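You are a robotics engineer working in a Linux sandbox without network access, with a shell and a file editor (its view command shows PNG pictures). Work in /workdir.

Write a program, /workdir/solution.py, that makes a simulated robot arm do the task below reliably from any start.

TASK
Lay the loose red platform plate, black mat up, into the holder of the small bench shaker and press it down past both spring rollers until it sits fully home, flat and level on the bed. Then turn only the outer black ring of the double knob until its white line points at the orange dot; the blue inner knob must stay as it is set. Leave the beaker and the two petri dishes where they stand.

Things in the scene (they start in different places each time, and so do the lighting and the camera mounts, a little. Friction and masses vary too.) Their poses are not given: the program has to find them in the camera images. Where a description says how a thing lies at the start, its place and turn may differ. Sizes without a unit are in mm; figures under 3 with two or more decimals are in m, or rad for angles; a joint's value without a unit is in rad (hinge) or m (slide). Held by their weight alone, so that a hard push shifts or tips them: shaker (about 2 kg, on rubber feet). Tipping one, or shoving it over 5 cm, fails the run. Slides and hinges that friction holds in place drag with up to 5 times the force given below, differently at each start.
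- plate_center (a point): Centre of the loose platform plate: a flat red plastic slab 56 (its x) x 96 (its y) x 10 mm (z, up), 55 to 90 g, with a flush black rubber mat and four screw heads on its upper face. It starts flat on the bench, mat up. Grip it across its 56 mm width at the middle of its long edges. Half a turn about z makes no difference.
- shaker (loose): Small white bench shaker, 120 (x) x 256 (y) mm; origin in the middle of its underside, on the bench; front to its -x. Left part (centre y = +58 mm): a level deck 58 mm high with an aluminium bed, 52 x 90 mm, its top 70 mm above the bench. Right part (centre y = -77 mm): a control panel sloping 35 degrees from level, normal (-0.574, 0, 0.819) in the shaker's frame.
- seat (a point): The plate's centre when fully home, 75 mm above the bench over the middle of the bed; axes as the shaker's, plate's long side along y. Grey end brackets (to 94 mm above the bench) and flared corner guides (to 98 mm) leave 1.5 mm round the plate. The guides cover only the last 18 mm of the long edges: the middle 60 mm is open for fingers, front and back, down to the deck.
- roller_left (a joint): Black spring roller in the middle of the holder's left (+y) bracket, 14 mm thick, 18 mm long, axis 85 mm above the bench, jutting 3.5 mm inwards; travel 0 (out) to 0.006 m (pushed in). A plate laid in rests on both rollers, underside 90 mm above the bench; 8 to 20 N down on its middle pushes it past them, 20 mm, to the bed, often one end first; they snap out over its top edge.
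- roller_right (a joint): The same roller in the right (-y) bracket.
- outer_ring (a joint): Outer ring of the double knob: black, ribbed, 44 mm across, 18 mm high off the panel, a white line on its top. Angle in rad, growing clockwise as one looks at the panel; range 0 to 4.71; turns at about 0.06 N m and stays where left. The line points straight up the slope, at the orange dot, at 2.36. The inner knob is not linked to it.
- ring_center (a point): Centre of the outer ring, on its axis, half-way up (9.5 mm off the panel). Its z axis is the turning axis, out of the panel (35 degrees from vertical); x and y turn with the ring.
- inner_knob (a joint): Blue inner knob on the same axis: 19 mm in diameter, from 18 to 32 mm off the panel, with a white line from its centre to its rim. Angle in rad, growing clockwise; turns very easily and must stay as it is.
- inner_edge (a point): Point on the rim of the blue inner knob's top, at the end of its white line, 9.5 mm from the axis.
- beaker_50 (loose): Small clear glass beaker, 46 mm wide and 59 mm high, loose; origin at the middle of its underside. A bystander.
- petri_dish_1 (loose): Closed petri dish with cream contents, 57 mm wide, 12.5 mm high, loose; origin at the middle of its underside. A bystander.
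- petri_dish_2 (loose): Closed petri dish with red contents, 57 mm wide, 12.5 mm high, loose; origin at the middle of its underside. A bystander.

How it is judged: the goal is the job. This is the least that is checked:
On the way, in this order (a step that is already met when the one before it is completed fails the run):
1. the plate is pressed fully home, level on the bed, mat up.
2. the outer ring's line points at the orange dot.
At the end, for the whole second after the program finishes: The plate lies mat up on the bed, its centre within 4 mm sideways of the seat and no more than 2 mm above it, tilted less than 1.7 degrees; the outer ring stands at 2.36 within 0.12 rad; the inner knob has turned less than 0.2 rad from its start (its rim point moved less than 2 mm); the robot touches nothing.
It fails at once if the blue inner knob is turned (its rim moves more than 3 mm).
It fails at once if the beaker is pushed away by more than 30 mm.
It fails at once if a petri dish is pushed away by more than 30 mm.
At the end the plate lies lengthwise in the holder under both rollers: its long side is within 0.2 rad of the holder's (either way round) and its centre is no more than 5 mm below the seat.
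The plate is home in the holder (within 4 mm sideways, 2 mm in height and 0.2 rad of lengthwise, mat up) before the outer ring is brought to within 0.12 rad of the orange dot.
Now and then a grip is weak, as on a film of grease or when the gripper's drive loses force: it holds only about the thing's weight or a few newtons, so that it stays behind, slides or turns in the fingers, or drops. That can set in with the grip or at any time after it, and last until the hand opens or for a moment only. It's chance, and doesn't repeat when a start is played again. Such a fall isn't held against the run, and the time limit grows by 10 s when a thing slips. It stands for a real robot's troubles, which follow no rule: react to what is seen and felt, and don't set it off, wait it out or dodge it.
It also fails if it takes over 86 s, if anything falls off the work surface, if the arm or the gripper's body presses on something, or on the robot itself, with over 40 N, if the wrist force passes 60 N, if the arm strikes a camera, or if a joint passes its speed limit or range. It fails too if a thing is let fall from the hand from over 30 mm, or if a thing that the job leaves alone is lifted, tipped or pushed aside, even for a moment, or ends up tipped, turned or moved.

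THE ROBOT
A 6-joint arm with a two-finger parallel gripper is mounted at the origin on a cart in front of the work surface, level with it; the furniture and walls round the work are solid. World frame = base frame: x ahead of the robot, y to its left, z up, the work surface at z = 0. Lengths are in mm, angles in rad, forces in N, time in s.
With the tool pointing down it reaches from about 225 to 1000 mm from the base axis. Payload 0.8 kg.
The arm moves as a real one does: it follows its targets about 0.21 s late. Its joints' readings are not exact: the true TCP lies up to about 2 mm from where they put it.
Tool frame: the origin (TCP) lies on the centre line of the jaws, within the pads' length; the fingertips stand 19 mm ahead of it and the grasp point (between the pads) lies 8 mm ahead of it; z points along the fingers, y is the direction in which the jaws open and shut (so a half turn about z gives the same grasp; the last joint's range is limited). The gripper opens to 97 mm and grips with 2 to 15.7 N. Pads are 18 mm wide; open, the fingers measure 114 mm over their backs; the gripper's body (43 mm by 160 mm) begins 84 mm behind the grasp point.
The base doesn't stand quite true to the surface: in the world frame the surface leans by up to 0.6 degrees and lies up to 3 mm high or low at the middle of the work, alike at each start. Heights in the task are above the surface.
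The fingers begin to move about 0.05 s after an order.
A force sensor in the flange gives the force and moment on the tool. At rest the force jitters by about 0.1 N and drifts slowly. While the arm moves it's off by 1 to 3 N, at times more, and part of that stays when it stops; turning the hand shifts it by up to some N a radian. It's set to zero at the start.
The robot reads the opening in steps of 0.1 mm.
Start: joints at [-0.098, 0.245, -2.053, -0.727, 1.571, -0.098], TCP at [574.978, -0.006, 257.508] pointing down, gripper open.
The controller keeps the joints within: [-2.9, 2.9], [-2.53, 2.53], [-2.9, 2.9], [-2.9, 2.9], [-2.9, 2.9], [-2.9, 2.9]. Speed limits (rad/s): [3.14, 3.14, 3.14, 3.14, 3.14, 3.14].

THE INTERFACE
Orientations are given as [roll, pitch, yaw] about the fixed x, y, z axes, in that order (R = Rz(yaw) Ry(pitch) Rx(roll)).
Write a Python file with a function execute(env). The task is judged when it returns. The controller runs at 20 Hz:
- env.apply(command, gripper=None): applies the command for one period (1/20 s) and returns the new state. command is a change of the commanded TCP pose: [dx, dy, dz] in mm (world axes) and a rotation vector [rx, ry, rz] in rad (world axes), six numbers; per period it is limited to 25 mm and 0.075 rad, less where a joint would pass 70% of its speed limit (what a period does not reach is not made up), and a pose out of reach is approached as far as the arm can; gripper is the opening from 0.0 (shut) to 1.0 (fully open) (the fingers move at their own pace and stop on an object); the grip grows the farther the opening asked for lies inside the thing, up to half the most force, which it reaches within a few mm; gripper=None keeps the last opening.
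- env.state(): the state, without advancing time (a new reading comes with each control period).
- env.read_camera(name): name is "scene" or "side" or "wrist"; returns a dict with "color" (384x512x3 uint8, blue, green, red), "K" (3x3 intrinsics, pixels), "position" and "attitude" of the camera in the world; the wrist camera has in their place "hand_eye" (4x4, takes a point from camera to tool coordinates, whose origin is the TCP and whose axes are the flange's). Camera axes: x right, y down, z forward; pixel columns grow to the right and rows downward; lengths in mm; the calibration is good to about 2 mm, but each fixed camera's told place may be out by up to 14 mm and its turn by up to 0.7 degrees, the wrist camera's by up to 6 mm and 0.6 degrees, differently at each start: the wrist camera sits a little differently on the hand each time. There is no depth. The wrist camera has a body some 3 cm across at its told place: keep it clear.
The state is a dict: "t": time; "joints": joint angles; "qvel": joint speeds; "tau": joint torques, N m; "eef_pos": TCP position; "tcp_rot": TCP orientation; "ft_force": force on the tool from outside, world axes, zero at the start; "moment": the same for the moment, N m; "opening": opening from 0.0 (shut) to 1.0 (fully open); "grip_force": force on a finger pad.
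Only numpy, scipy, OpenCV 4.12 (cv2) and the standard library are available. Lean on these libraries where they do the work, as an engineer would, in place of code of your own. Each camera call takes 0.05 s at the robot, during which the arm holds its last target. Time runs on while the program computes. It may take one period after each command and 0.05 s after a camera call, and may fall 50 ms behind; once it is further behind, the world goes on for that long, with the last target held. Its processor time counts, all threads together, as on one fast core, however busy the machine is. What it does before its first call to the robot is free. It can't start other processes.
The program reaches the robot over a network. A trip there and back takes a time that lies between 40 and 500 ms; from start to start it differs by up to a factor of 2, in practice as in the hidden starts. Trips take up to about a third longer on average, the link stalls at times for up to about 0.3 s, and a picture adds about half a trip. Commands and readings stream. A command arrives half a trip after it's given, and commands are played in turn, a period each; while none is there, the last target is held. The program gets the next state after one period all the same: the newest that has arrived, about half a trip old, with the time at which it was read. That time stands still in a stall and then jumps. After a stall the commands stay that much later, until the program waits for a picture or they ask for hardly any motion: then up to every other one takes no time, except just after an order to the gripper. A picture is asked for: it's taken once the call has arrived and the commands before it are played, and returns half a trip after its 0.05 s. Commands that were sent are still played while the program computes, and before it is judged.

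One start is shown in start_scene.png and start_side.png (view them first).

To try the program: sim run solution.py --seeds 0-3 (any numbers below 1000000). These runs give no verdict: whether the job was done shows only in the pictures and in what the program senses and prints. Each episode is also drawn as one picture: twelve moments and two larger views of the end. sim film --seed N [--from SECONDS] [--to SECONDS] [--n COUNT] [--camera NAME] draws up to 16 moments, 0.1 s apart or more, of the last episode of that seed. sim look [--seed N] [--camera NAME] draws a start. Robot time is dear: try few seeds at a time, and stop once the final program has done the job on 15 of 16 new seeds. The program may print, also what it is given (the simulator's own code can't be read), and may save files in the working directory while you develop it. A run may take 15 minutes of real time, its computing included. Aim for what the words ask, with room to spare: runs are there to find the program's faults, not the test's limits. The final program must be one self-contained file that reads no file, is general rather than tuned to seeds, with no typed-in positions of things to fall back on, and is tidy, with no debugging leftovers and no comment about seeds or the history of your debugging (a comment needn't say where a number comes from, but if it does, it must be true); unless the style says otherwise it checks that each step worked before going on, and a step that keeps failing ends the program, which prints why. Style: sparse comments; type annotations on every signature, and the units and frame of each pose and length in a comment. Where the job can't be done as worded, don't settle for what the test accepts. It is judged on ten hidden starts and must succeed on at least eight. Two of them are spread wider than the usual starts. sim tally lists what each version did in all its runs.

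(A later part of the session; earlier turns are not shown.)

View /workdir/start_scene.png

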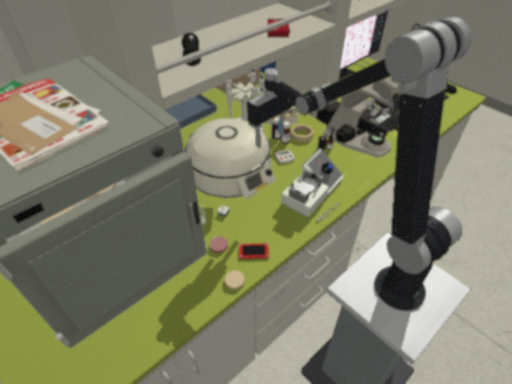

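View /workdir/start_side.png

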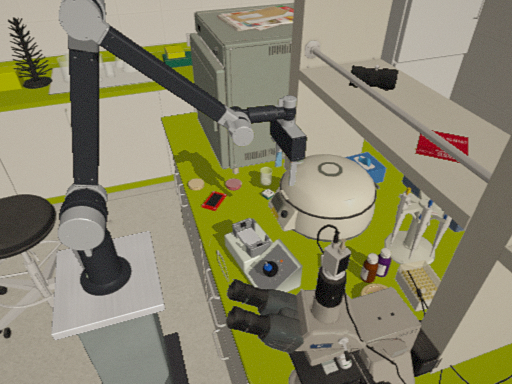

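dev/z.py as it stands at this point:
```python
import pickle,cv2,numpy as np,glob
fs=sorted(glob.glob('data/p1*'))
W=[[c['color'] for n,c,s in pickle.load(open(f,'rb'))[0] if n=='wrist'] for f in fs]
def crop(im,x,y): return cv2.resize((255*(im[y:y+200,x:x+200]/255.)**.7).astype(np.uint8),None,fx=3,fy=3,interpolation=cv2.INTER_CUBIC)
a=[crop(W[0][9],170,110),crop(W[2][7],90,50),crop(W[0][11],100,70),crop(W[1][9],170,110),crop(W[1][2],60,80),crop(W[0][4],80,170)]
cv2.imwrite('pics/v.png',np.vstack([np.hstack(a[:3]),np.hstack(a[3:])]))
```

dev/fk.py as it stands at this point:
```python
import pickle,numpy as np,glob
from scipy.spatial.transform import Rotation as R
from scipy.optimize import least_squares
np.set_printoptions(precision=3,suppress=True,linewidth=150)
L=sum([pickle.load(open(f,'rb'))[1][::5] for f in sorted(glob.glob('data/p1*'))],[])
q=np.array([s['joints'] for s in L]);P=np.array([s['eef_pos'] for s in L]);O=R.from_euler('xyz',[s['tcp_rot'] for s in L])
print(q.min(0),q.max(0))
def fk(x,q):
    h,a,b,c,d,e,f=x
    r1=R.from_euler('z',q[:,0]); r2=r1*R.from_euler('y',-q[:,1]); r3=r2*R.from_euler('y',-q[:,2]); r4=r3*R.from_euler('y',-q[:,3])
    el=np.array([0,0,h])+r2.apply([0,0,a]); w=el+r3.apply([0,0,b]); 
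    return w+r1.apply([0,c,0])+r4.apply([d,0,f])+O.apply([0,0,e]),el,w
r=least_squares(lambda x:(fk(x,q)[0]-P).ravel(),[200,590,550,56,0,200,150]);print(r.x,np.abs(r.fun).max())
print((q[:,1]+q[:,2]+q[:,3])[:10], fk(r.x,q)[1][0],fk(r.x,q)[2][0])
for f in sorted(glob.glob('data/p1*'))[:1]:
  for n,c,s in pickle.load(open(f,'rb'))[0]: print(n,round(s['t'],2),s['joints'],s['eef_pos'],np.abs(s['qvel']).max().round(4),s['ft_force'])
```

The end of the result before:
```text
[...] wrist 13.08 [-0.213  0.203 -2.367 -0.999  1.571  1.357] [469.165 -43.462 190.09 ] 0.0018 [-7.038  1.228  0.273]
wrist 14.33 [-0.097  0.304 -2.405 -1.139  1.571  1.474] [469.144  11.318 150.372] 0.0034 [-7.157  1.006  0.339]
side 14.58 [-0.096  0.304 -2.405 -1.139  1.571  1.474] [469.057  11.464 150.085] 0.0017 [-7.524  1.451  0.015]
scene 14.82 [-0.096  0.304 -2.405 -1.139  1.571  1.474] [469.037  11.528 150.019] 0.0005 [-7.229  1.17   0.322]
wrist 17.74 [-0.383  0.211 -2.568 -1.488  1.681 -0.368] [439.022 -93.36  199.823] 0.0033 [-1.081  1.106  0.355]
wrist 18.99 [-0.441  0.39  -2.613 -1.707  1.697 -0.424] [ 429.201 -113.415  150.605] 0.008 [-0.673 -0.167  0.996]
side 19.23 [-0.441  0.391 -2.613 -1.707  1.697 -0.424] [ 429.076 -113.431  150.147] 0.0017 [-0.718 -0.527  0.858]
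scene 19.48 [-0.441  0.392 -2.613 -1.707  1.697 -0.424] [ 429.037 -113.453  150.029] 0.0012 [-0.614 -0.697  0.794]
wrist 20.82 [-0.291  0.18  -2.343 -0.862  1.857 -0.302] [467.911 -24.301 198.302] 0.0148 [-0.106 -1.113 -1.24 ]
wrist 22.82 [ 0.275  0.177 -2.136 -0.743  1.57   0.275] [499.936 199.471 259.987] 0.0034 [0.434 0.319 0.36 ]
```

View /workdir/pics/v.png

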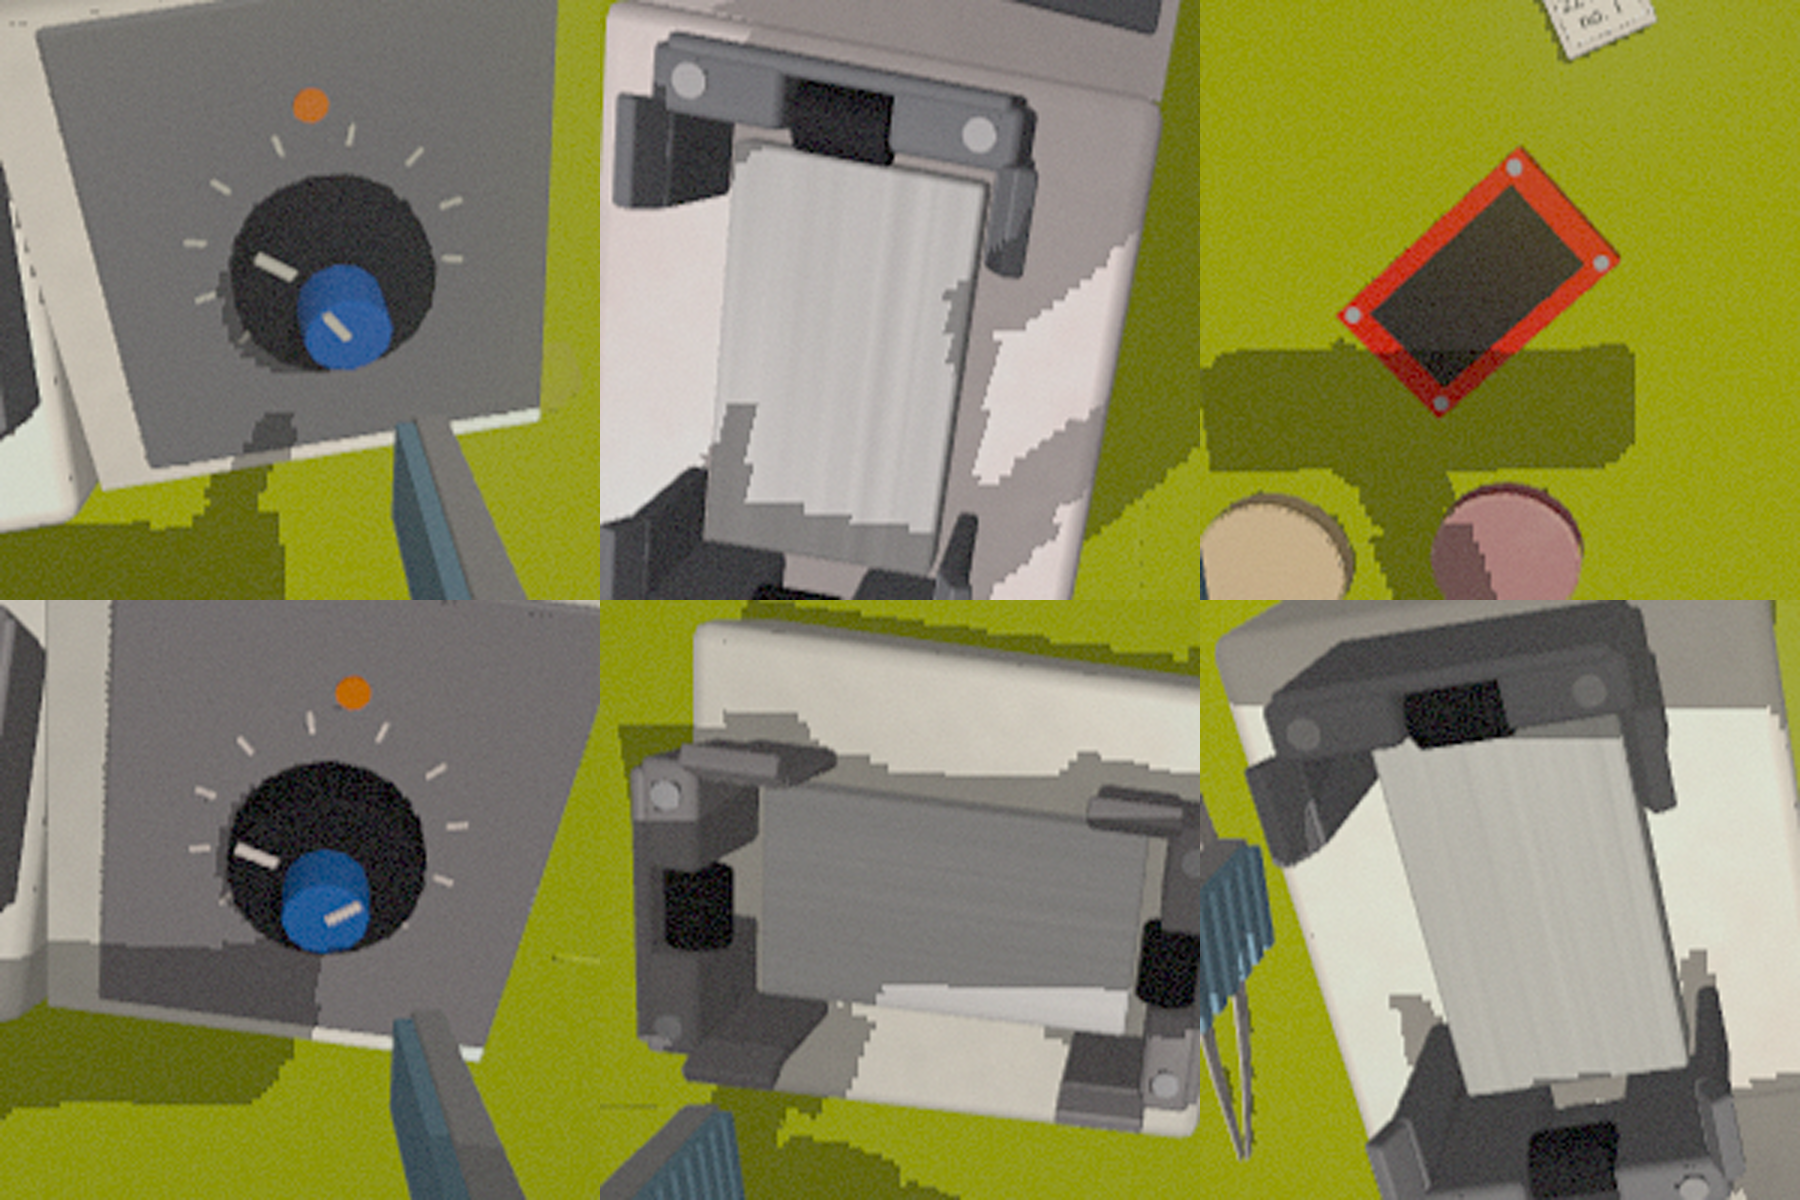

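```bash
cd /workdir; sed -i "s/from_euler('y',-q\[:,1\])/from_euler('y',q[:,1])/; s/from_euler('y',-q\[:,3\])/from_euler('y',q[:,3])/" dev/fk.py; sed -i "s/w=el+r3.apply(\[0,0,b\])/w=el+r3.apply([0,0,b])/" dev/fk.py; python3 dev/fk.py | head -3
cat > dev/z.py <<'E'
import pickle,cv2,numpy as np,glob
fs=sorted(glob.glob('data/p1*'))
o=pickle.load(open(fs[2],'rb'))[0]
a=[cv2.resize(c['color'],None,fx=2,fy=2,interpolation=cv2.INTER_CUBIC) for n,c,s in o if n!='wrist'][-2:]
cv2.imwrite('pics/v.png',np.hstack(a))
E
python3 dev/z.py
```

View /workdir/pics/v.png

```text
[-0.678  0.052 -2.65  -1.707  1.534 -1.96 ] [ 0.273  0.392 -2.053 -0.726  1.858  1.474]
[245.5  490.55 408.93  56.48   0.   192.11 147.55] 3.410605131648481e-13
[-2.534 -2.535 -2.68  -2.831 -2.864 -2.873 -2.994 -3.126 -3.149 -3.148] [118.789 -11.727 721.306] [422.526 -41.712 449.151]
```

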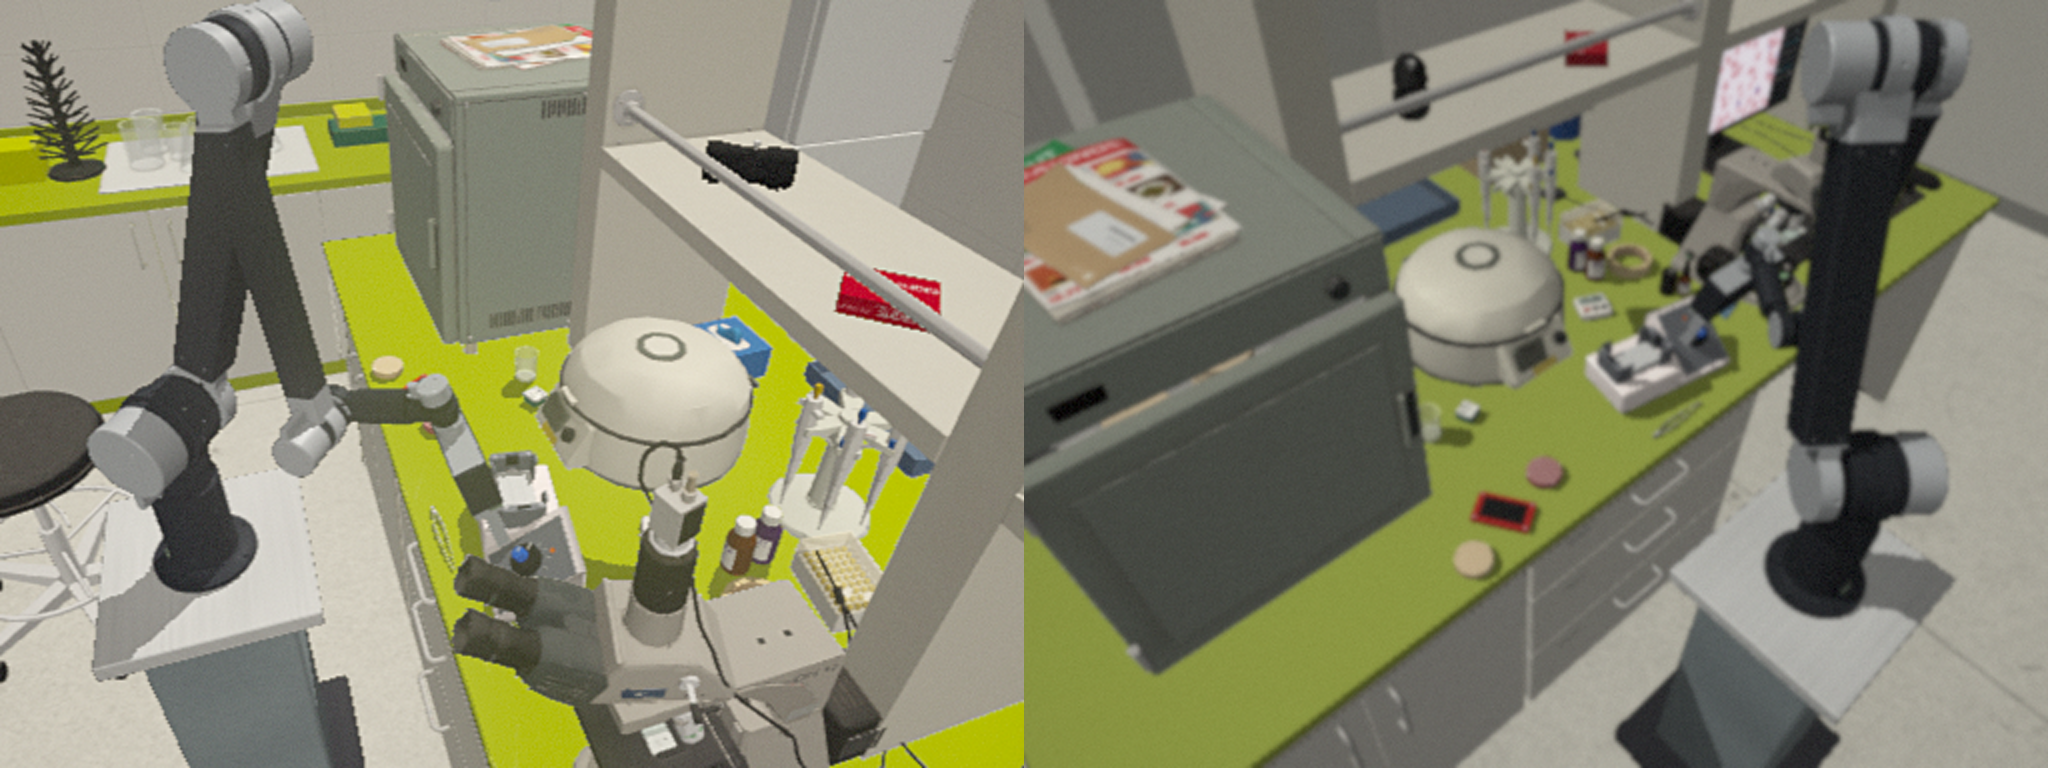

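```bash
cd /workdir; cat > dev/m0.py <<'E'
import pickle,cv2,numpy as np,glob
from scipy.spatial.transform import Rotation as R
np.set_printoptions(precision=2,suppress=True,linewidth=150)
def T(p,r):
    M=np.eye(4);M[:3,:3]=r.as_matrix();M[:3,3]=p;return M
rows=[]
for f in sorted(glob.glob('data/p1*')):
    V=[(c['color'],c['K'],T(s['eef_pos'],R.from_euler('xyz',s['tcp_rot']))@c['hand_eye']) for n,c,s in pickle.load(open(f,'rb'))[0] if n=='wrist']
    def tri(fn,idx):
        A=np.zeros((3,3));b=np.zeros(3)
        for i in idx:
            im,K,C=V[i]; m=fn(cv2.cvtColor(cv2.GaussianBlur(im,(3,3),0),cv2.COLOR_BGR2HSV)); m[:60,400:]=0
            n,l,st,ce=cv2.connectedComponentsWithStats(m); 
            k=[j for j in range(1,n) if .6<st[j,2]/st[j,3]<1.7]; k=max(k,key=lambda j:st[j,4])
            d=C[:3,:3]@np.linalg.inv(K)@[*ce[k],1];d/=np.linalg.norm(d);Q=np.eye(3)-np.outer(d,d);A+=Q;b+=Q@C[:3,3]
        return np.linalg.solve(A,b)
    dot=tri(lambda h:cv2.inRange(h,(7,190,90),(18,255,255)),[1,2,8,9]); kn=tri(lambda h:cv2.inRange(h,(105,170,50),(125,255,255)),[1,2,8,9])
    yaw=np.arctan2(*(dot-kn)[1::-1]); print(dot,kn,yaw)
    def rect(i,F,w=60,h=75,s=3):
        im,K,C=V[i]; M=np.linalg.inv(C)@F
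        H=K@M[:3,[0,1,3]]@np.array([[0,-1/s,h],[-1/s,0,w+15],[0,0,1]])
        return cv2.warpPerspective(im,H,(int(2*(w+15)*s),2*h*s),flags=cv2.WARP_INVERSE_MAP|cv2.INTER_CUBIC)
    Z=R.from_euler('z',yaw)
    rows.append(np.hstack([rect(9,T(dot,Z*R.from_euler('y',-np.radians(35)))),rect(2,T([*(dot+Z.apply([-30,135,0]))[:2],94],Z)),rect(3,T([*(dot+Z.apply([-30,135,0]))[:2],94],Z)),rect(7,T([*(dot+Z.apply([-30,135,0]))[:2],94],Z))]))
cv2.imwrite('pics/v.png',np.vstack(rows))
E
python3 dev/m0.py
```

View /workdir/pics/v.png

```text
[519.99 -93.94 332.33] [ 452.49 -155.3    81.42] 0.7378069962820754
[ 485.45 -258.69   80.93] [ 440.89 -253.02   77.65] -0.12662661806855277
[ 459.7  -225.72   82.75] [ 415.6  -217.94   80.69] -0.17456860835859694
```

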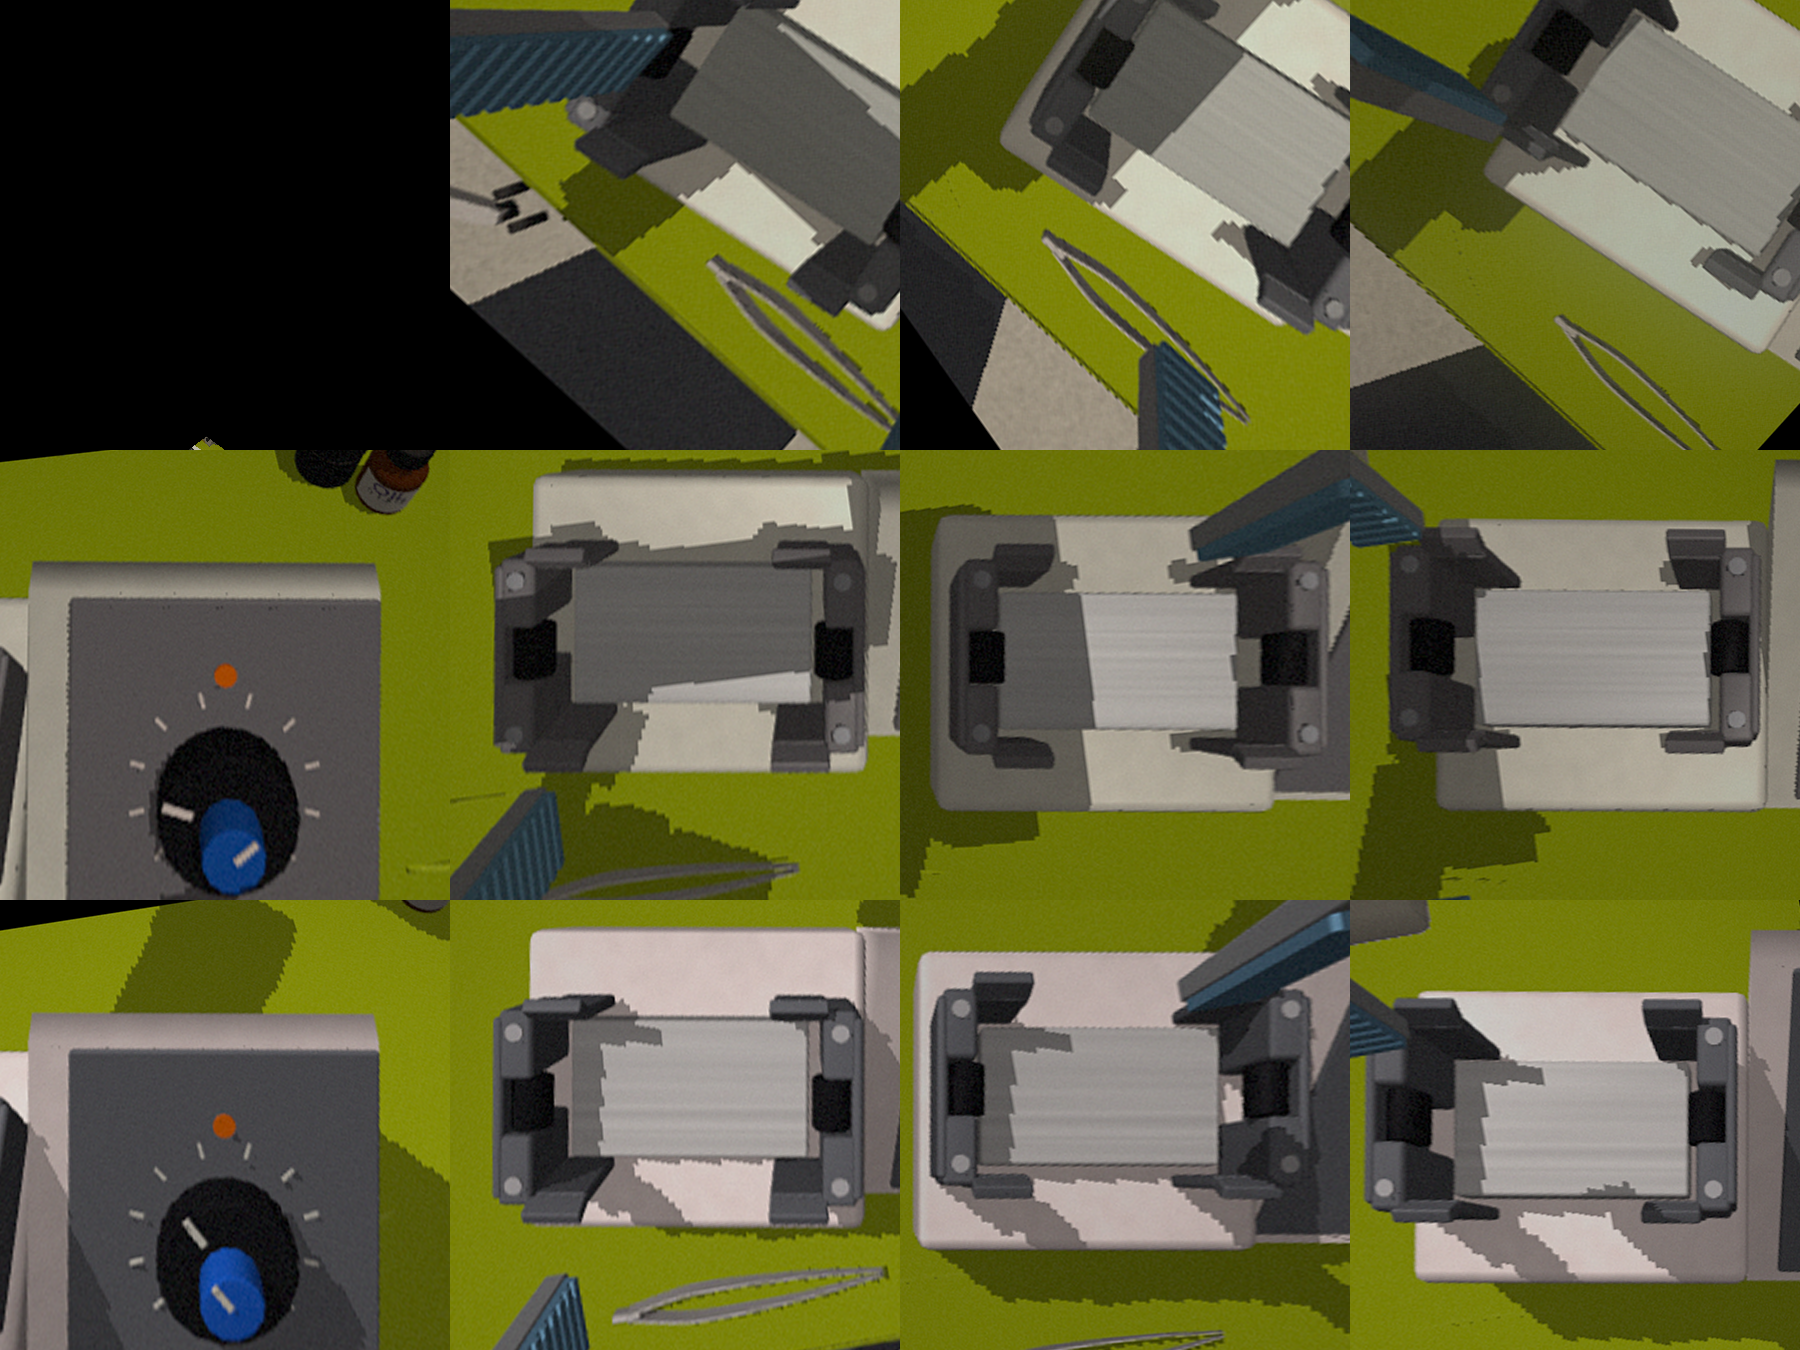

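```bash
cd /workdir; time (for s in $(seq 20 139); do for c in side scene; do f=$(sim look --seed $s --camera $c | awk '{print $2}'); mv $f data/look_${c}_$s.png; done; done); rm -f pics/look_*
cat > dev/dist.py <<'E'
import pickle,cv2,numpy as np,glob
from scipy.spatial.transform import Rotation as R
o=pickle.load(open(glob.glob('data/p0_0*')[0],'rb'))
cams={n:c for n,c,s in o[:2]}
def rect(im,c,z):
    M=np.eye(4);M[:3,:3]=R.from_euler('xyz',c['attitude']).as_matrix();M[:3,3]=c['position'];M=np.linalg.inv(M)
    H=c['K']@M[:3]@np.array([[0,-1,750],[-1,0,450],[0,0,z],[0,0,1.]])
    return cv2.warpPerspective(im,H,(800,500),flags=cv2.WARP_INVERSE_MAP|cv2.INTER_LINEAR)
bg=rect(cv2.imread('data/look_side_2.png'),cams['side'],10)//2+60
for s in range(140):
    best=None
    for n in cams:
        im=rect(cv2.imread(f'data/look_{n}_{s}.png'),cams[n],10).astype(float)
        m=((im[...,2]-im[...,:2].max(-1))/(im[...,2]+20)>.33).astype(np.uint8); m[:,480:]=0
        m=cv2.morphologyEx(m,cv2.MORPH_CLOSE,np.ones((9,9)))
        for c in cv2.findContours(m,0,2)[0]:
            r=cv2.minAreaRect(c); e=abs(max(r[1])-100)+abs(min(r[1])-60)
            if best is None or e<best[0]: best=(e,r)
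    im=rect(cv2.imread(f'data/look_scene_{s}.png'),cams['scene'],84).astype(float)
    b=cv2.GaussianBlur(im[...,0]-im[...,1:].max(-1),(0,0),4); b[:200]=-99;b[:,:450]=-99; v,u=np.unravel_index(b.argmax(),b.shape); cv2.circle(bg,(int(u),int(v)),3,(255,0,0),-1)
    e,r=best; x,y=750-r[0][1],450-r[0][0]
    cv2.polylines(bg,[cv2.boxPoints(r).astype(int)],1,(0,0,255) if e<25 else (255,0,255),1); cv2.circle(bg,(int(r[0][0]),int(r[0][1])),3,(0,0,0),-1)
    d=np.hypot(x-758,y-44)
    if d<310 or y>310 or 750-v<395 or 450-u<-265 or 450-u>-130: print(s,round(e),round(x),round(y),'dcent',round(d),'head',round((90-r[2]+(90 if r[1][0]<r[1][1] else 0))%180),'knob',750-v,450-u)
cv2.circle(bg,(450-44,750-758),162,(255,255,0),2); cv2.rectangle(bg,(0,0),(45,280),(255,255,0),2)
cv2.imwrite('pics/v.png',cv2.resize(bg,None,fx=2,fy=2))
E
python3 dev/dist.py
```

View /workdir/pics/v.png

```text
0 11 597 320 dcent 319 head 173 knob 413 -241
1 7 454 217 dcent 350 head 128 knob 389 -173
2 3 448 205 dcent 350 head 109 knob 383 -218
3 10 427 230 dcent 380 head 86 knob 374 -250
4 4 453 278 dcent 384 head 28 knob 394 -212
5 2 388 249 dcent 422 head 32 knob 366 -168
6 5 404 267 dcent 418 head 141 knob 385 -235
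7 9 450 297 dcent 399 head 158 knob 370 -128
8 16 419 152 dcent 356 head 119 knob 368 -127
10 3 417 167 dcent 362 head 49 knob 373 -241
11 6 384 245 dcent 424 head 30 knob 366 -212
14 10 352 271 dcent 465 head 169 knob 380 -227
15 9 417 153 dcent 358 head 173 knob 379 -150
16 4 503 61 dcent 255 head 171 knob 397 -209
17 1 443 100 dcent 320 head 34 knob 388 -277
18 4 460 192 dcent 333 head 134 knob 372 -177
19 6 445 288 dcent 397 head 54 knob 369 -148
20 2 418 89 dcent 343 head 78 knob 374 -231
21 4 475 178 dcent 313 head 27 knob 380 -209
22 8 489 205 dcent 313 head 75 knob 371 -252
24 3 450 242 dcent 366 head 111 knob 367 -205
25 3 478 70 dcent 281 head 20 knob 337 -272
27 8 387 279 dcent 440 head 74 knob 394 -242
28 9 440 104 dcent 324 head 94 knob 391 -159
29 10 434 187 dcent 354 head 169 knob 373 -188
30 14 559 305 dcent 328 head 161 knob 387 -209
31 2 492 40 dcent 266 head 129 knob 380 -286
32 3 423 194 dcent 367 head 129 knob 366 -181
33 11 404 137 dcent 366 head 173 knob 390 -203
34 9 320 238 dcent 479 head 80 knob 364 -168
37 14 386 66 dcent 372 head 173 knob 387 -188
43 4 374 228 dcent 426 head 133 knob 382 -295
44 1 488 129 dcent 283 head 125 knob 377 -223
46 5 470 199 dcent 327 head 125 knob 389 -284
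47 7 456 269 dcent 377 head 113 knob 371 -187
49 5 497 227 dcent 319 head 136 knob 394 -219
51 7 421 141 dcent 351 head 45 knob 371 -219
52 5 393 323 dcent 459 head 12 knob 385 -201
53 8 442 297 dcent 404 head 105 knob 366 -171
56 3 422 199 dcent 370 head 30 knob 412 -285
59 8 489 119 dcent 280 head 177 knob 394 -170
60 4 515 67 dcent 244 head 124 knob 409 -264
61 2 466 231 dcent 347 head 123 knob 382 -146
62 4 528 243 dcent 304 head 37 knob 372 -169
63 5 467 147 dcent 309 head 134 knob 382 -136
64 4 439 237 dcent 373 head 120 knob 389 -188
65 8 417 220 dcent 383 head 70 knob 376 -228
67 3 457 99 dcent 306 head 26 knob 391 -260
69 5 428 132 dcent 341 head 98 knob 388 -214
71 9 408 202 dcent 384 head 65 knob 390 -190
72 9 488 287 dcent 363 head 38 knob 340 -255
75 2 598 282 dcent 287 head 27 knob 387 -239
78 8 536 243 dcent 298 head 75 knob 436 -152
79 4 444 215 dcent 357 head 55 knob 365 -257
80 9 396 240 dcent 412 head 111 knob 376 -294
82 7 541 254 dcent 302 head 47 knob 398 -190
83 8 403 233 dcent 402 head 104 knob 374 -259
85 5 460 159 dcent 319 head 98 knob 349 -213
86 12 480 276 dcent 362 head 90 knob 393 -236
89 9 357 315 dcent 484 head 103 knob 363 -148
91 5 465 216 dcent 340 head 26 knob 388 -162
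92 7 573 300 dcent 315 head 20 knob 393 -278
93 2 427 53 dcent 331 head 40 knob 394 -192
94 5 487 91 dcent 275 head 128 knob 388 -187
95 1 395 153 dcent 379 head 125 knob 364 -161
96 13 475 88 dcent 286 head 121 knob 418 -186
99 3 475 82 dcent 286 head 106 knob 393 -171
101 9 503 190 dcent 294 head 66 knob 402 -223
102 6 454 151 dcent 322 head 84 knob 375 -207
103 7 427 163 dcent 351 head 145 knob 372 -250
104 10 371 201 dcent 418 head 163 knob 386 -163
105 13 476 139 dcent 297 head 40 knob 389 -133
107 15 467 76 dcent 292 head 84 knob 422 -200
109 9 390 260 dcent 427 head 168 knob 379 -158
112 9 441 189 dcent 348 head 65 knob 351 -161
113 8 448 206 dcent 350 head 77 knob 356 -247
114 4 478 35 dcent 280 head 106 knob 423 -266
115 10 429 212 dcent 369 head 155 knob 390 -198
117 4 408 220 dcent 392 head 115 knob 352 -236
118 10 445 205 dcent 352 head 170 knob 388 -127
119 12 464 163 dcent 317 head 78 knob 362 -168
120 5 420 68 dcent 339 head 43 knob 382 -231
121 7 421 195 dcent 369 head 25 knob 390 -240
122 12 422 266 dcent 403 head 90 knob 386 -224
123 5 439 228 dcent 368 head 53 knob 387 -259
126 3 416 259 dcent 404 head 45 knob 391 -135
127 7 455 101 dcent 308 head 146 knob 361 -241
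128 4 465 108 dcent 300 head 52 knob 377 -211
130 5 419 99 dcent 343 head 54 knob 355 -254
131 10 465 268 dcent 369 head 98 knob 380 -175
132 7 470 124 dcent 299 head 0 knob 401 -165
136 9 495 189 dcent 300 head 91 knob 367 -273
138 10 555 260 dcent 296 head 167 knob 371 -138
139 9 371 163 dcent 405 head 23 knob 353 -194

real	6m44.351s
user	0m7.408s
sys	0m1.854s
```

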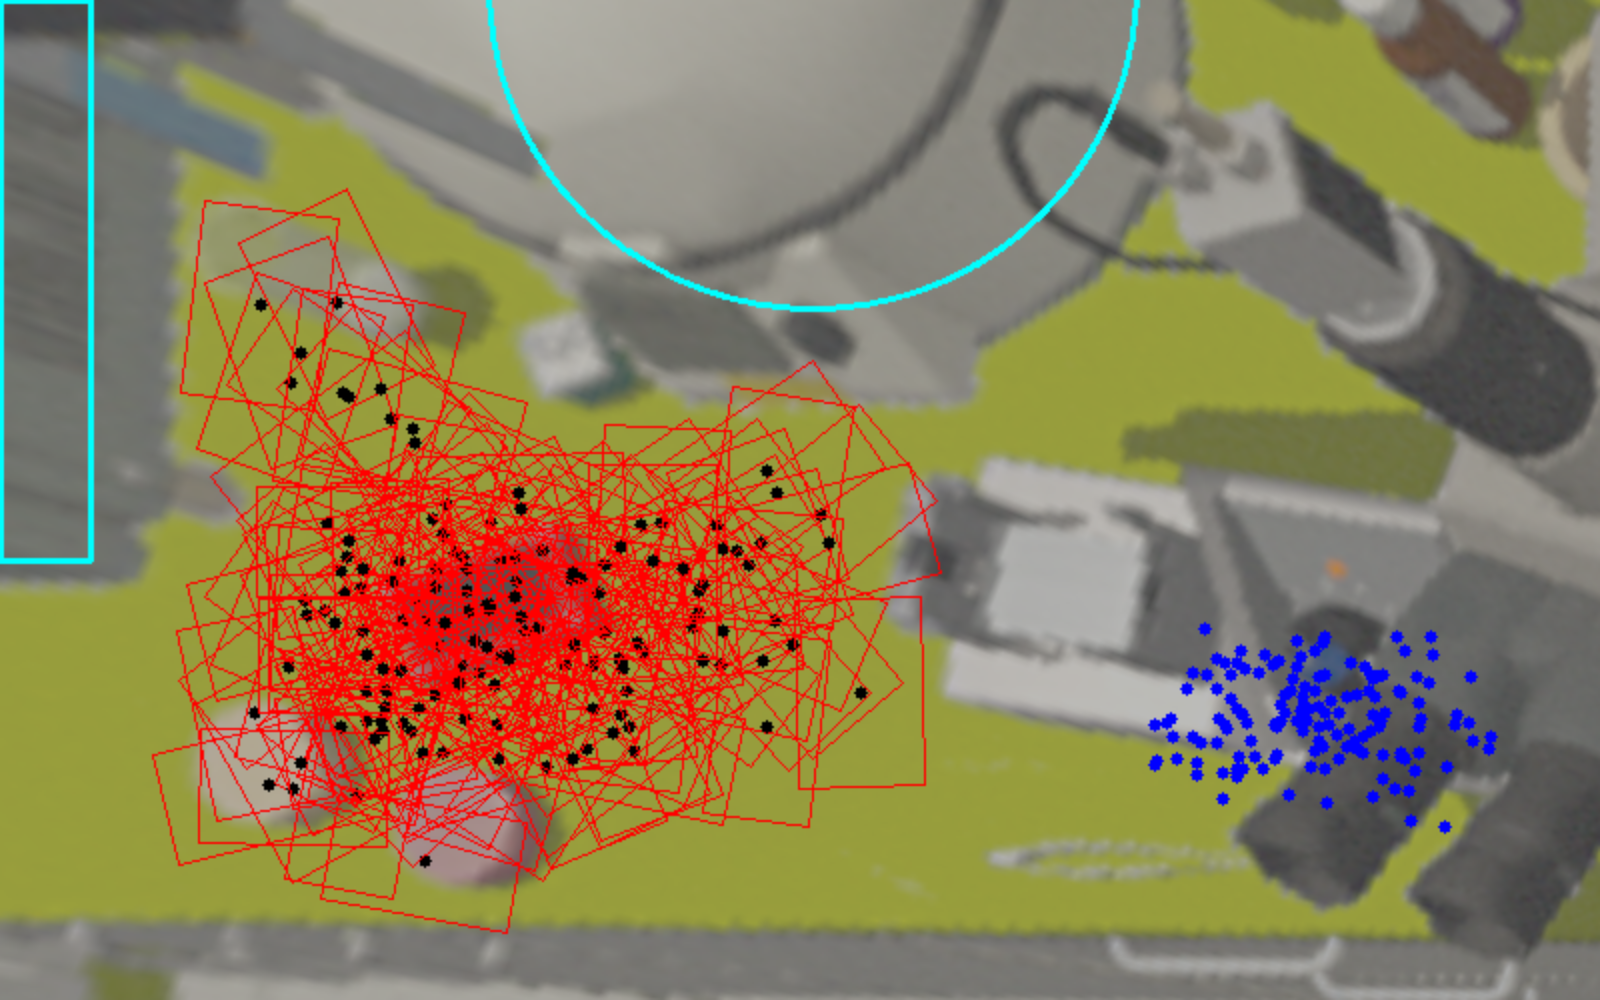

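```bash
cd /workdir; cat > dev/m1.py <<'E'
import pickle,cv2,numpy as np,glob
from scipy.spatial.transform import Rotation as R
from scipy.optimize import least_squares
np.set_printoptions(precision=2,suppress=True,linewidth=170)
def T(p=(0,0,0),w=(0,0,0)):
    M=np.eye(4);M[:3,:3]=R.from_rotvec(w).as_matrix();M[:3,3]=p;return M
def ap(M,P): return P@M[:3,:3].T+M[:3,3]
inv=np.linalg.inv
def rect(ch,K,C,F,hx,hy,s):
    H=K@(inv(C)@F)[:3,[0,1,3]]@np.array([[1/s,0,-hx],[0,1/s,-hy],[0,0,1]])
    return cv2.warpPerspective(ch,H,(int(2*hx*s)+1,int(2*hy*s)+1),flags=cv2.WARP_INVERSE_MAP|cv2.INTER_LINEAR,borderMode=cv2.BORDER_REPLICATE),H
def mark(ch,K,C,F,a,b,search,s=4):
    hx,hy=np.ceil(a+1),np.ceil(b+1)
    y,x=np.mgrid[-hy*s:hy*s+1,-hx*s:hx*s+1]/s
    t=cv2.GaussianBlur((np.hypot(x/a,y/b)<1).astype('f4'),(0,0),.45*s)
    p,H=rect(ch,K,C,F,hx+search,hy+search,s)
    r=cv2.matchTemplate(p,t,cv2.TM_CCOEFF_NORMED); v,u=np.unravel_index(r.argmax(),r.shape)
    if min(u,v)==0 or max(u,v)==r.shape[0]-1: return 0,None
    du=.5*(r[v,u-1]-r[v,u+1])/(r[v,u-1]+r[v,u+1]-2*r[v,u]); dv=.5*(r[v-1,u]-r[v+1,u])/(r[v-1,u]+r[v+1,u]-2*r[v,u])
    q=H@[u+du+hx*s,v+dv+hy*s,1]; return r[v,u],q[:2]/q[2]
def model(m):
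    sx,sy,sz,kx,ky,kz,rd,rt,px,py,hd=m
    P=T((kx,ky,kz),(0,-np.radians(35),0))
    L=[('s',T((i*sx,58+j*sy,sz)),3.2,3.2) for i in(-1,1) for j in(-1,1)]+[('s',P@T((rd,0,hd)),3.8,3.8)]
    L+=[('s',P@T(w=(0,0,a))@T((rt,0,0)),2.8,.8) for a in np.radians(np.arange(-105,106,30))]
    L+=[('p',T((i*px,j*py,5)),2.6,2.6) for i in(-1,1) for j in(-1,1)]
    return L
m0=np.array([25.5,54.7,94.3,-9,-77,60,38,30,23,43,0])
D=[]
for f,g,pl in zip(sorted(glob.glob('data/p1*')),[(452.5,-155.3,.2),(440.9,-253,-.127),(415.6,-218,-.175)],[None]*3):
    V=[(c['color'],c['K'],T(s['eef_pos'],R.from_euler('xyz',s['tcp_rot']).as_rotvec()),c['hand_eye']) for n,c,s in pickle.load(open(f,'rb'))[0] if n=='wrist']
    S=T((g[0],g[1],0),(0,0,g[2]))@T((24,77,0))
    im,K,W,E=V[-1]; p,H=rect(im.astype('f4'),K,W@E,T((450,220,10)),160,160,1); m=((p[...,2]-p[...,:2].max(-1))/(p[...,2]+20)>.5).astype('u1')
    r=cv2.minAreaRect(max(cv2.findContours(m,0,2)[0],key=cv2.contourArea)); Pl=T((r[0][0]+290,r[0][1]+60,5),(0,0,np.radians(r[2]+(90 if r[1][0]>r[1][1] else 0))))
    D.append((V,S,Pl))
def chans(im):
    f=im.astype('f4'); return np.log(f.mean(-1)+8),np.log(f[...,2]+8)-np.log(f[...,0]+8),np.log(f[...,0]+f[...,1]*.3+8)
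def unpack(x,k):
    y=x[15+18*k:33+18*k]; V,S,Pl=D[k]
    return T(y[:3],y[3:6]/100),{'s':S@T(y[6:9],y[9:12]/100),'p':Pl@T(y[12:15],y[15:18]/100)}
x=np.r_[m0,0,0,0,0,np.zeros(54)]
for it,search in enumerate((7,4,2,2)):
    obs=[];L=model(x[:11])
    for k,(V,S,Pl) in enumerate(D):
        c,B=unpack(x,k)
        for i,(im,K,W,E) in enumerate(V):
            ch=chans(im)
            for j,(b,F,a,bb) in enumerate(L):
                if it==0 and 5<=j<13: continue
                sc,q=mark(ch[1 if j==4 else 2 if b=='p' else 0],K,W@E@c,B[b]@F,a,bb,search)
                if sc>.75 and 6<q[0]<506 and 6<q[1]<378: obs.append((k,i,j,*q,sc))
    obs=np.array(obs);I=obs[:,:3].astype(int)
    WE=np.array([D[k][0][i][2]@D[k][0][i][3] for k,i,j in I]);K=D[0][0][0][1]
    def res(x,raw=False):
        L=model(x[:11]);U=[unpack(x,k) for k in range(3)]
        Pw=np.array([[(U[k][1][b]@F)[:,3] for b,F,_,_ in L] for k in range(3)])[I[:,0],I[:,2]]
        q=np.einsum('nij,nj->ni',inv(WE@np.array([u[0] for u in U])[I[:,0]]),Pw); n=q[:,:2]/q[:,2:3]
        e=(K[0,0]+x[11])*n*(1+x[14]/100*(n**2).sum(1,keepdims=True))+K[:2,2]+x[12:14]-obs[:,3:5]
        if raw: return e
        pr=np.tile([4,4,4,1,1,1,30,30,3,1,1,20,30,30,3,1,1,20],3)
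        return np.r_[e.ravel()/.3,x[15:]/pr,(x[:11]-m0)/[3,3,.3,9,3,9,3,3,3,3,.5],x[11:15]/([5,5,5,3] if it else .01)]
    r=least_squares(res,x,loss='soft_l1' if it==0 else 'cauchy',f_scale=2,max_nfev=40);x=r.x;e=res(x,1)
    print(it,len(obs),np.median(np.abs(e)),x[:15]);print(x[15:].reshape(3,-1))
print('sd',np.sqrt(np.diag(inv(r.jac.T@r.jac)))[:33])
for k in range(3):
  print(unpack(x,k)[1]['s'][:3,3],unpack(x,k)[1]['p'][:3,3])
  for i in range(12):
    m=(I[:,0]==k)&(I[:,1]==i)
    if m.any(): print(k,i,m.sum(),np.median(e[m],0),np.abs(e[m]-np.median(e[m],0)).max(1))
for j in range(17): m=I[:,2]==j; print(j,m.sum(),np.median(np.abs(e[m])).round(2),obs[m,5].mean().round(2))
E
python3 dev/m1.py
```

```text
0 148 0.22661988766625996 [ 26.17  55.94  94.26  -5.5  -77.64  62.15  38.45  30.    23.63  41.95  -0.    -0.    -0.     0.    -0.  ]
[[ 3.78 -3.57 -1.34  0.01 -0.02  0.09  1.59 -3.28 -0.32  0.79  0.01 -4.37  0.92 -5.55  2.43  1.28 -1.21 -0.12]
 [ 2.68 -3.42 -4.02  0.16  0.45  0.09 -0.22 -3.3  -2.    0.13  0.39 -0.32 -4.71  1.82 -0.02 -0.14  0.23  0.03]
 [-0.47 -5.26 -3.9   0.14 -1.04 -0.57  0.58  4.96 -1.65  0.29 -0.12  0.11  3.03 -6.88  1.69  0.36 -0.31  0.39]]
1 331 0.2105637145519097 [ 26.12  55.83  94.24  -5.05 -77.4   62.58  38.18  30.65  23.66  41.9    0.24  -1.21   0.87  -1.08   0.17]
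[[ 3.7  -3.45  0.63  0.51  0.28  0.1   1.54 -3.79 -1.3   0.39  0.11 -4.33  1.12 -5.58  0.62  2.09 -1.78 -0.23]
 [ 3.11 -3.79 -2.56  0.4   0.53  0.07 -0.09 -3.1  -2.76  0.36  0.18 -0.38 -4.5   1.68 -0.4   0.1   0.34  0.1 ]
 [-0.9  -5.59 -2.03  0.33 -0.69 -0.62  0.26  4.79 -2.39  0.23 -0.03  0.14  3.59 -6.22  0.17  0.87 -0.27  0.51]]
2 265 0.19297413215698356 [ 26.13  55.84  94.24  -5.1  -77.29  62.61  38.14  30.61  23.5   41.94   0.24   0.66   1.45  -1.27   0.39]
[[ 3.87 -3.63 -0.46  0.53  0.37 -0.01  1.55 -3.93 -1.59  0.29  0.15 -4.21  0.82 -5.57  1.16  0.05 -0.04  0.34]
 [ 3.25 -3.74 -3.86  0.45  0.63  0.1  -0.15 -3.22 -2.78  0.24  0.25 -0.4  -4.33  1.4   0.24 -0.32 -0.12 -0.01]
 [-0.8  -5.47 -3.7   0.41 -0.56 -0.63  0.27  4.64 -2.11  0.08 -0.04  0.14  3.14 -5.95  0.01  0.    0.    1.19]]
3 221 0.17956908412683958 [ 26.13  55.82  94.25  -5.14 -77.21  62.41  38.16  30.62  23.56  42.93   0.23   1.12   1.64  -0.9    0.19]
[[ 3.75 -3.65 -0.66  0.43  0.46 -0.07  1.57 -4.03 -1.49  0.19  0.15 -4.14 -0.   -0.    0.   -0.    0.    0.  ]
 [ 3.01 -3.42 -4.55  0.43  0.81  0.16 -0.11 -3.34 -2.37  0.16  0.13 -0.47 -0.   -0.    0.    0.    0.   -0.  ]
 [-0.77 -5.29 -4.02  0.34 -0.52 -0.6   0.26  4.55 -1.9   0.01 -0.08  0.09  3.65 -7.17 -0.29 -0.01 -0.    0.46]]
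sd [ 0.03  0.04  0.3   0.08  0.08  0.35  0.13  0.04  0.3   2.99  0.18  0.74  0.49  0.41  0.24  0.22  0.26  0.58  0.13  0.14  0.11  0.25  0.13  0.46  0.13  0.28  0.12 30.
 30.    3.    1.    1.   20.  ]
[463.06 -78.71  -1.49] [493.17 248.56   5.  ]
0 0 1 [0.37 0.06] [0.]
0 1 6 [-0.01  0.04] [0.28 0.32 0.07 0.18 0.11 0.14]
0 2 11 [0.1  0.09] [0.41 0.61 0.05 0.92 0.09 0.3  0.05 0.14 0.1  0.1  0.06]
0 3 5 [-0.19 -0.18] [0.12 0.38 0.12 0.24 0.21]
0 4 4 [ 0.13 -0.04] [0.02 0.06 0.28 0.07]
0 5 4 [-0.44 -0.  ] [0.26 0.06 0.12 0.1 ]
0 6 11 [0.03 0.02] [0.24 0.15 0.19 0.47 0.14 0.15 0.21 0.   0.06 0.1  0.66]
0 7 4 [-0.33  0.17] [0.23 0.15 0.22 0.15]
0 8 13 [-0.27  0.14] [0.08 1.2  0.36 0.64 0.09 0.62 0.03 0.17 0.19 0.09 0.05 0.05 0.65]
0 9 11 [ 0.19 -0.29] [0.11 0.28 0.09 0.33 0.16 0.06 0.16 0.12 0.07 0.07 0.74]
0 10 4 [1.18 0.82] [0.18 0.18 0.49 0.93]
0 11 1 [ 0.13 -0.32] [0.]
[ 473.93 -182.95   -2.37] [423.16 188.24   5.  ]
1 0 4 [ 0.22 -0.08] [0.08 0.04 0.21 0.05]
1 1 3 [-0.46  0.08] [0.01 0.16 0.05]
1 2 11 [ 0.11 -0.12] [0.21 0.37 0.74 0.15 0.25 0.16 0.06 0.01 0.05 0.16 0.42]
1 3 7 [-0.22 -0.02] [0.38 0.27 0.43 0.32 0.   0.31 0.25]
1 4 4 [0.1  0.05] [0.37 0.36 0.35 0.35]
1 5 5 [-0.79 -0.31] [0.15 0.65 0.47 0.3  0.22]
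1 6 9 [0.1  0.11] [0.3  0.19 0.18 0.08 0.23 0.02 0.06 0.02 0.01]
1 7 4 [-0.48  0.02] [0.48 0.19 0.49 0.4 ]
1 8 8 [-0.3   0.22] [0.26 0.49 0.4  0.17 0.15 0.06 0.04 0.53]
1 9 11 [ 0.35 -0.17] [0.25 0.35 0.12 0.22 0.15 0.08 0.03 0.01 0.13 0.07 0.39]
1 10 2 [1.38 0.96] [0.16 0.16]
[ 453.69 -141.92   -1.9 ] [396.67 287.67   4.71]
2 0 2 [ 0.27 -0.11] [0.05 0.05]
2 1 4 [-0.08 -0.14] [0.3  0.18 0.27 0.18]
2 2 11 [0.2  0.08] [0.2  0.67 0.37 0.75 0.03 0.27 0.1  0.38 0.1  0.04 0.17]
2 3 8 [-0.07 -0.12] [0.07 0.33 0.3  0.47 0.1  0.17 0.21 0.45]
2 4 4 [-0.14 -0.07] [0.26 0.58 0.64 0.23]
2 5 3 [-0.66 -0.09] [0.03 0.11 0.13]
2 6 12 [0.02 0.25] [0.28 0.28 0.34 0.13 0.19 0.01 0.02 0.26 0.11 0.06 0.13 0.19]
2 7 3 [-0.35 -0.2 ] [0.05 0.27 0.39]
2 8 11 [-0.26  0.08] [0.38 0.32 0.36 0.28 0.15 0.1  0.09 0.15 0.03 0.16 0.03]
2 9 11 [ 0.2  -0.15] [0.11 0.36 0.24 0.18 0.14 0.13 0.1  0.15 0.14 0.11 0.12]
2 10 5 [0.74 1.12] [0.   0.82 0.26 0.91 1.22]
2 11 4 [-0.   -0.13] [0.13 0.16 0.13 0.23]
0 29 0.24 0.89
1 28 0.22 0.92
2 28 0.2 0.87
3 28 0.29 0.9
4 14 0.12 0.98
5 5 0.21 0.9
6 9 0.19 0.88
7 9 0.17 0.93
8 13 0.18 0.94
9 15 0.15 0.94
10 13 0.13 0.95
11 14 0.15 0.94
12 13 0.22 0.9
13 0 nan nan
14 1 0.0 0.83
15 0 nan nan
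16 2 0.06 0.84
numpy/_core/fromnumeric.py:3860: RuntimeWarning: Mean of empty slice.
  return _methods._mean(a, axis=axis, dtype=dtype,
numpy/_core/_methods.py:144: RuntimeWarning: invalid value encountered in scalar divide
  ret = ret.dtype.type(ret / rcount)
/workdir/dev/m1.py:70: RuntimeWarning: Mean of empty slice.
  for j in range(17): m=I[:,2]==j; print(j,m.sum(),np.median(np.abs(e[m])).round(2),obs[m,5].mean().round(2))
```

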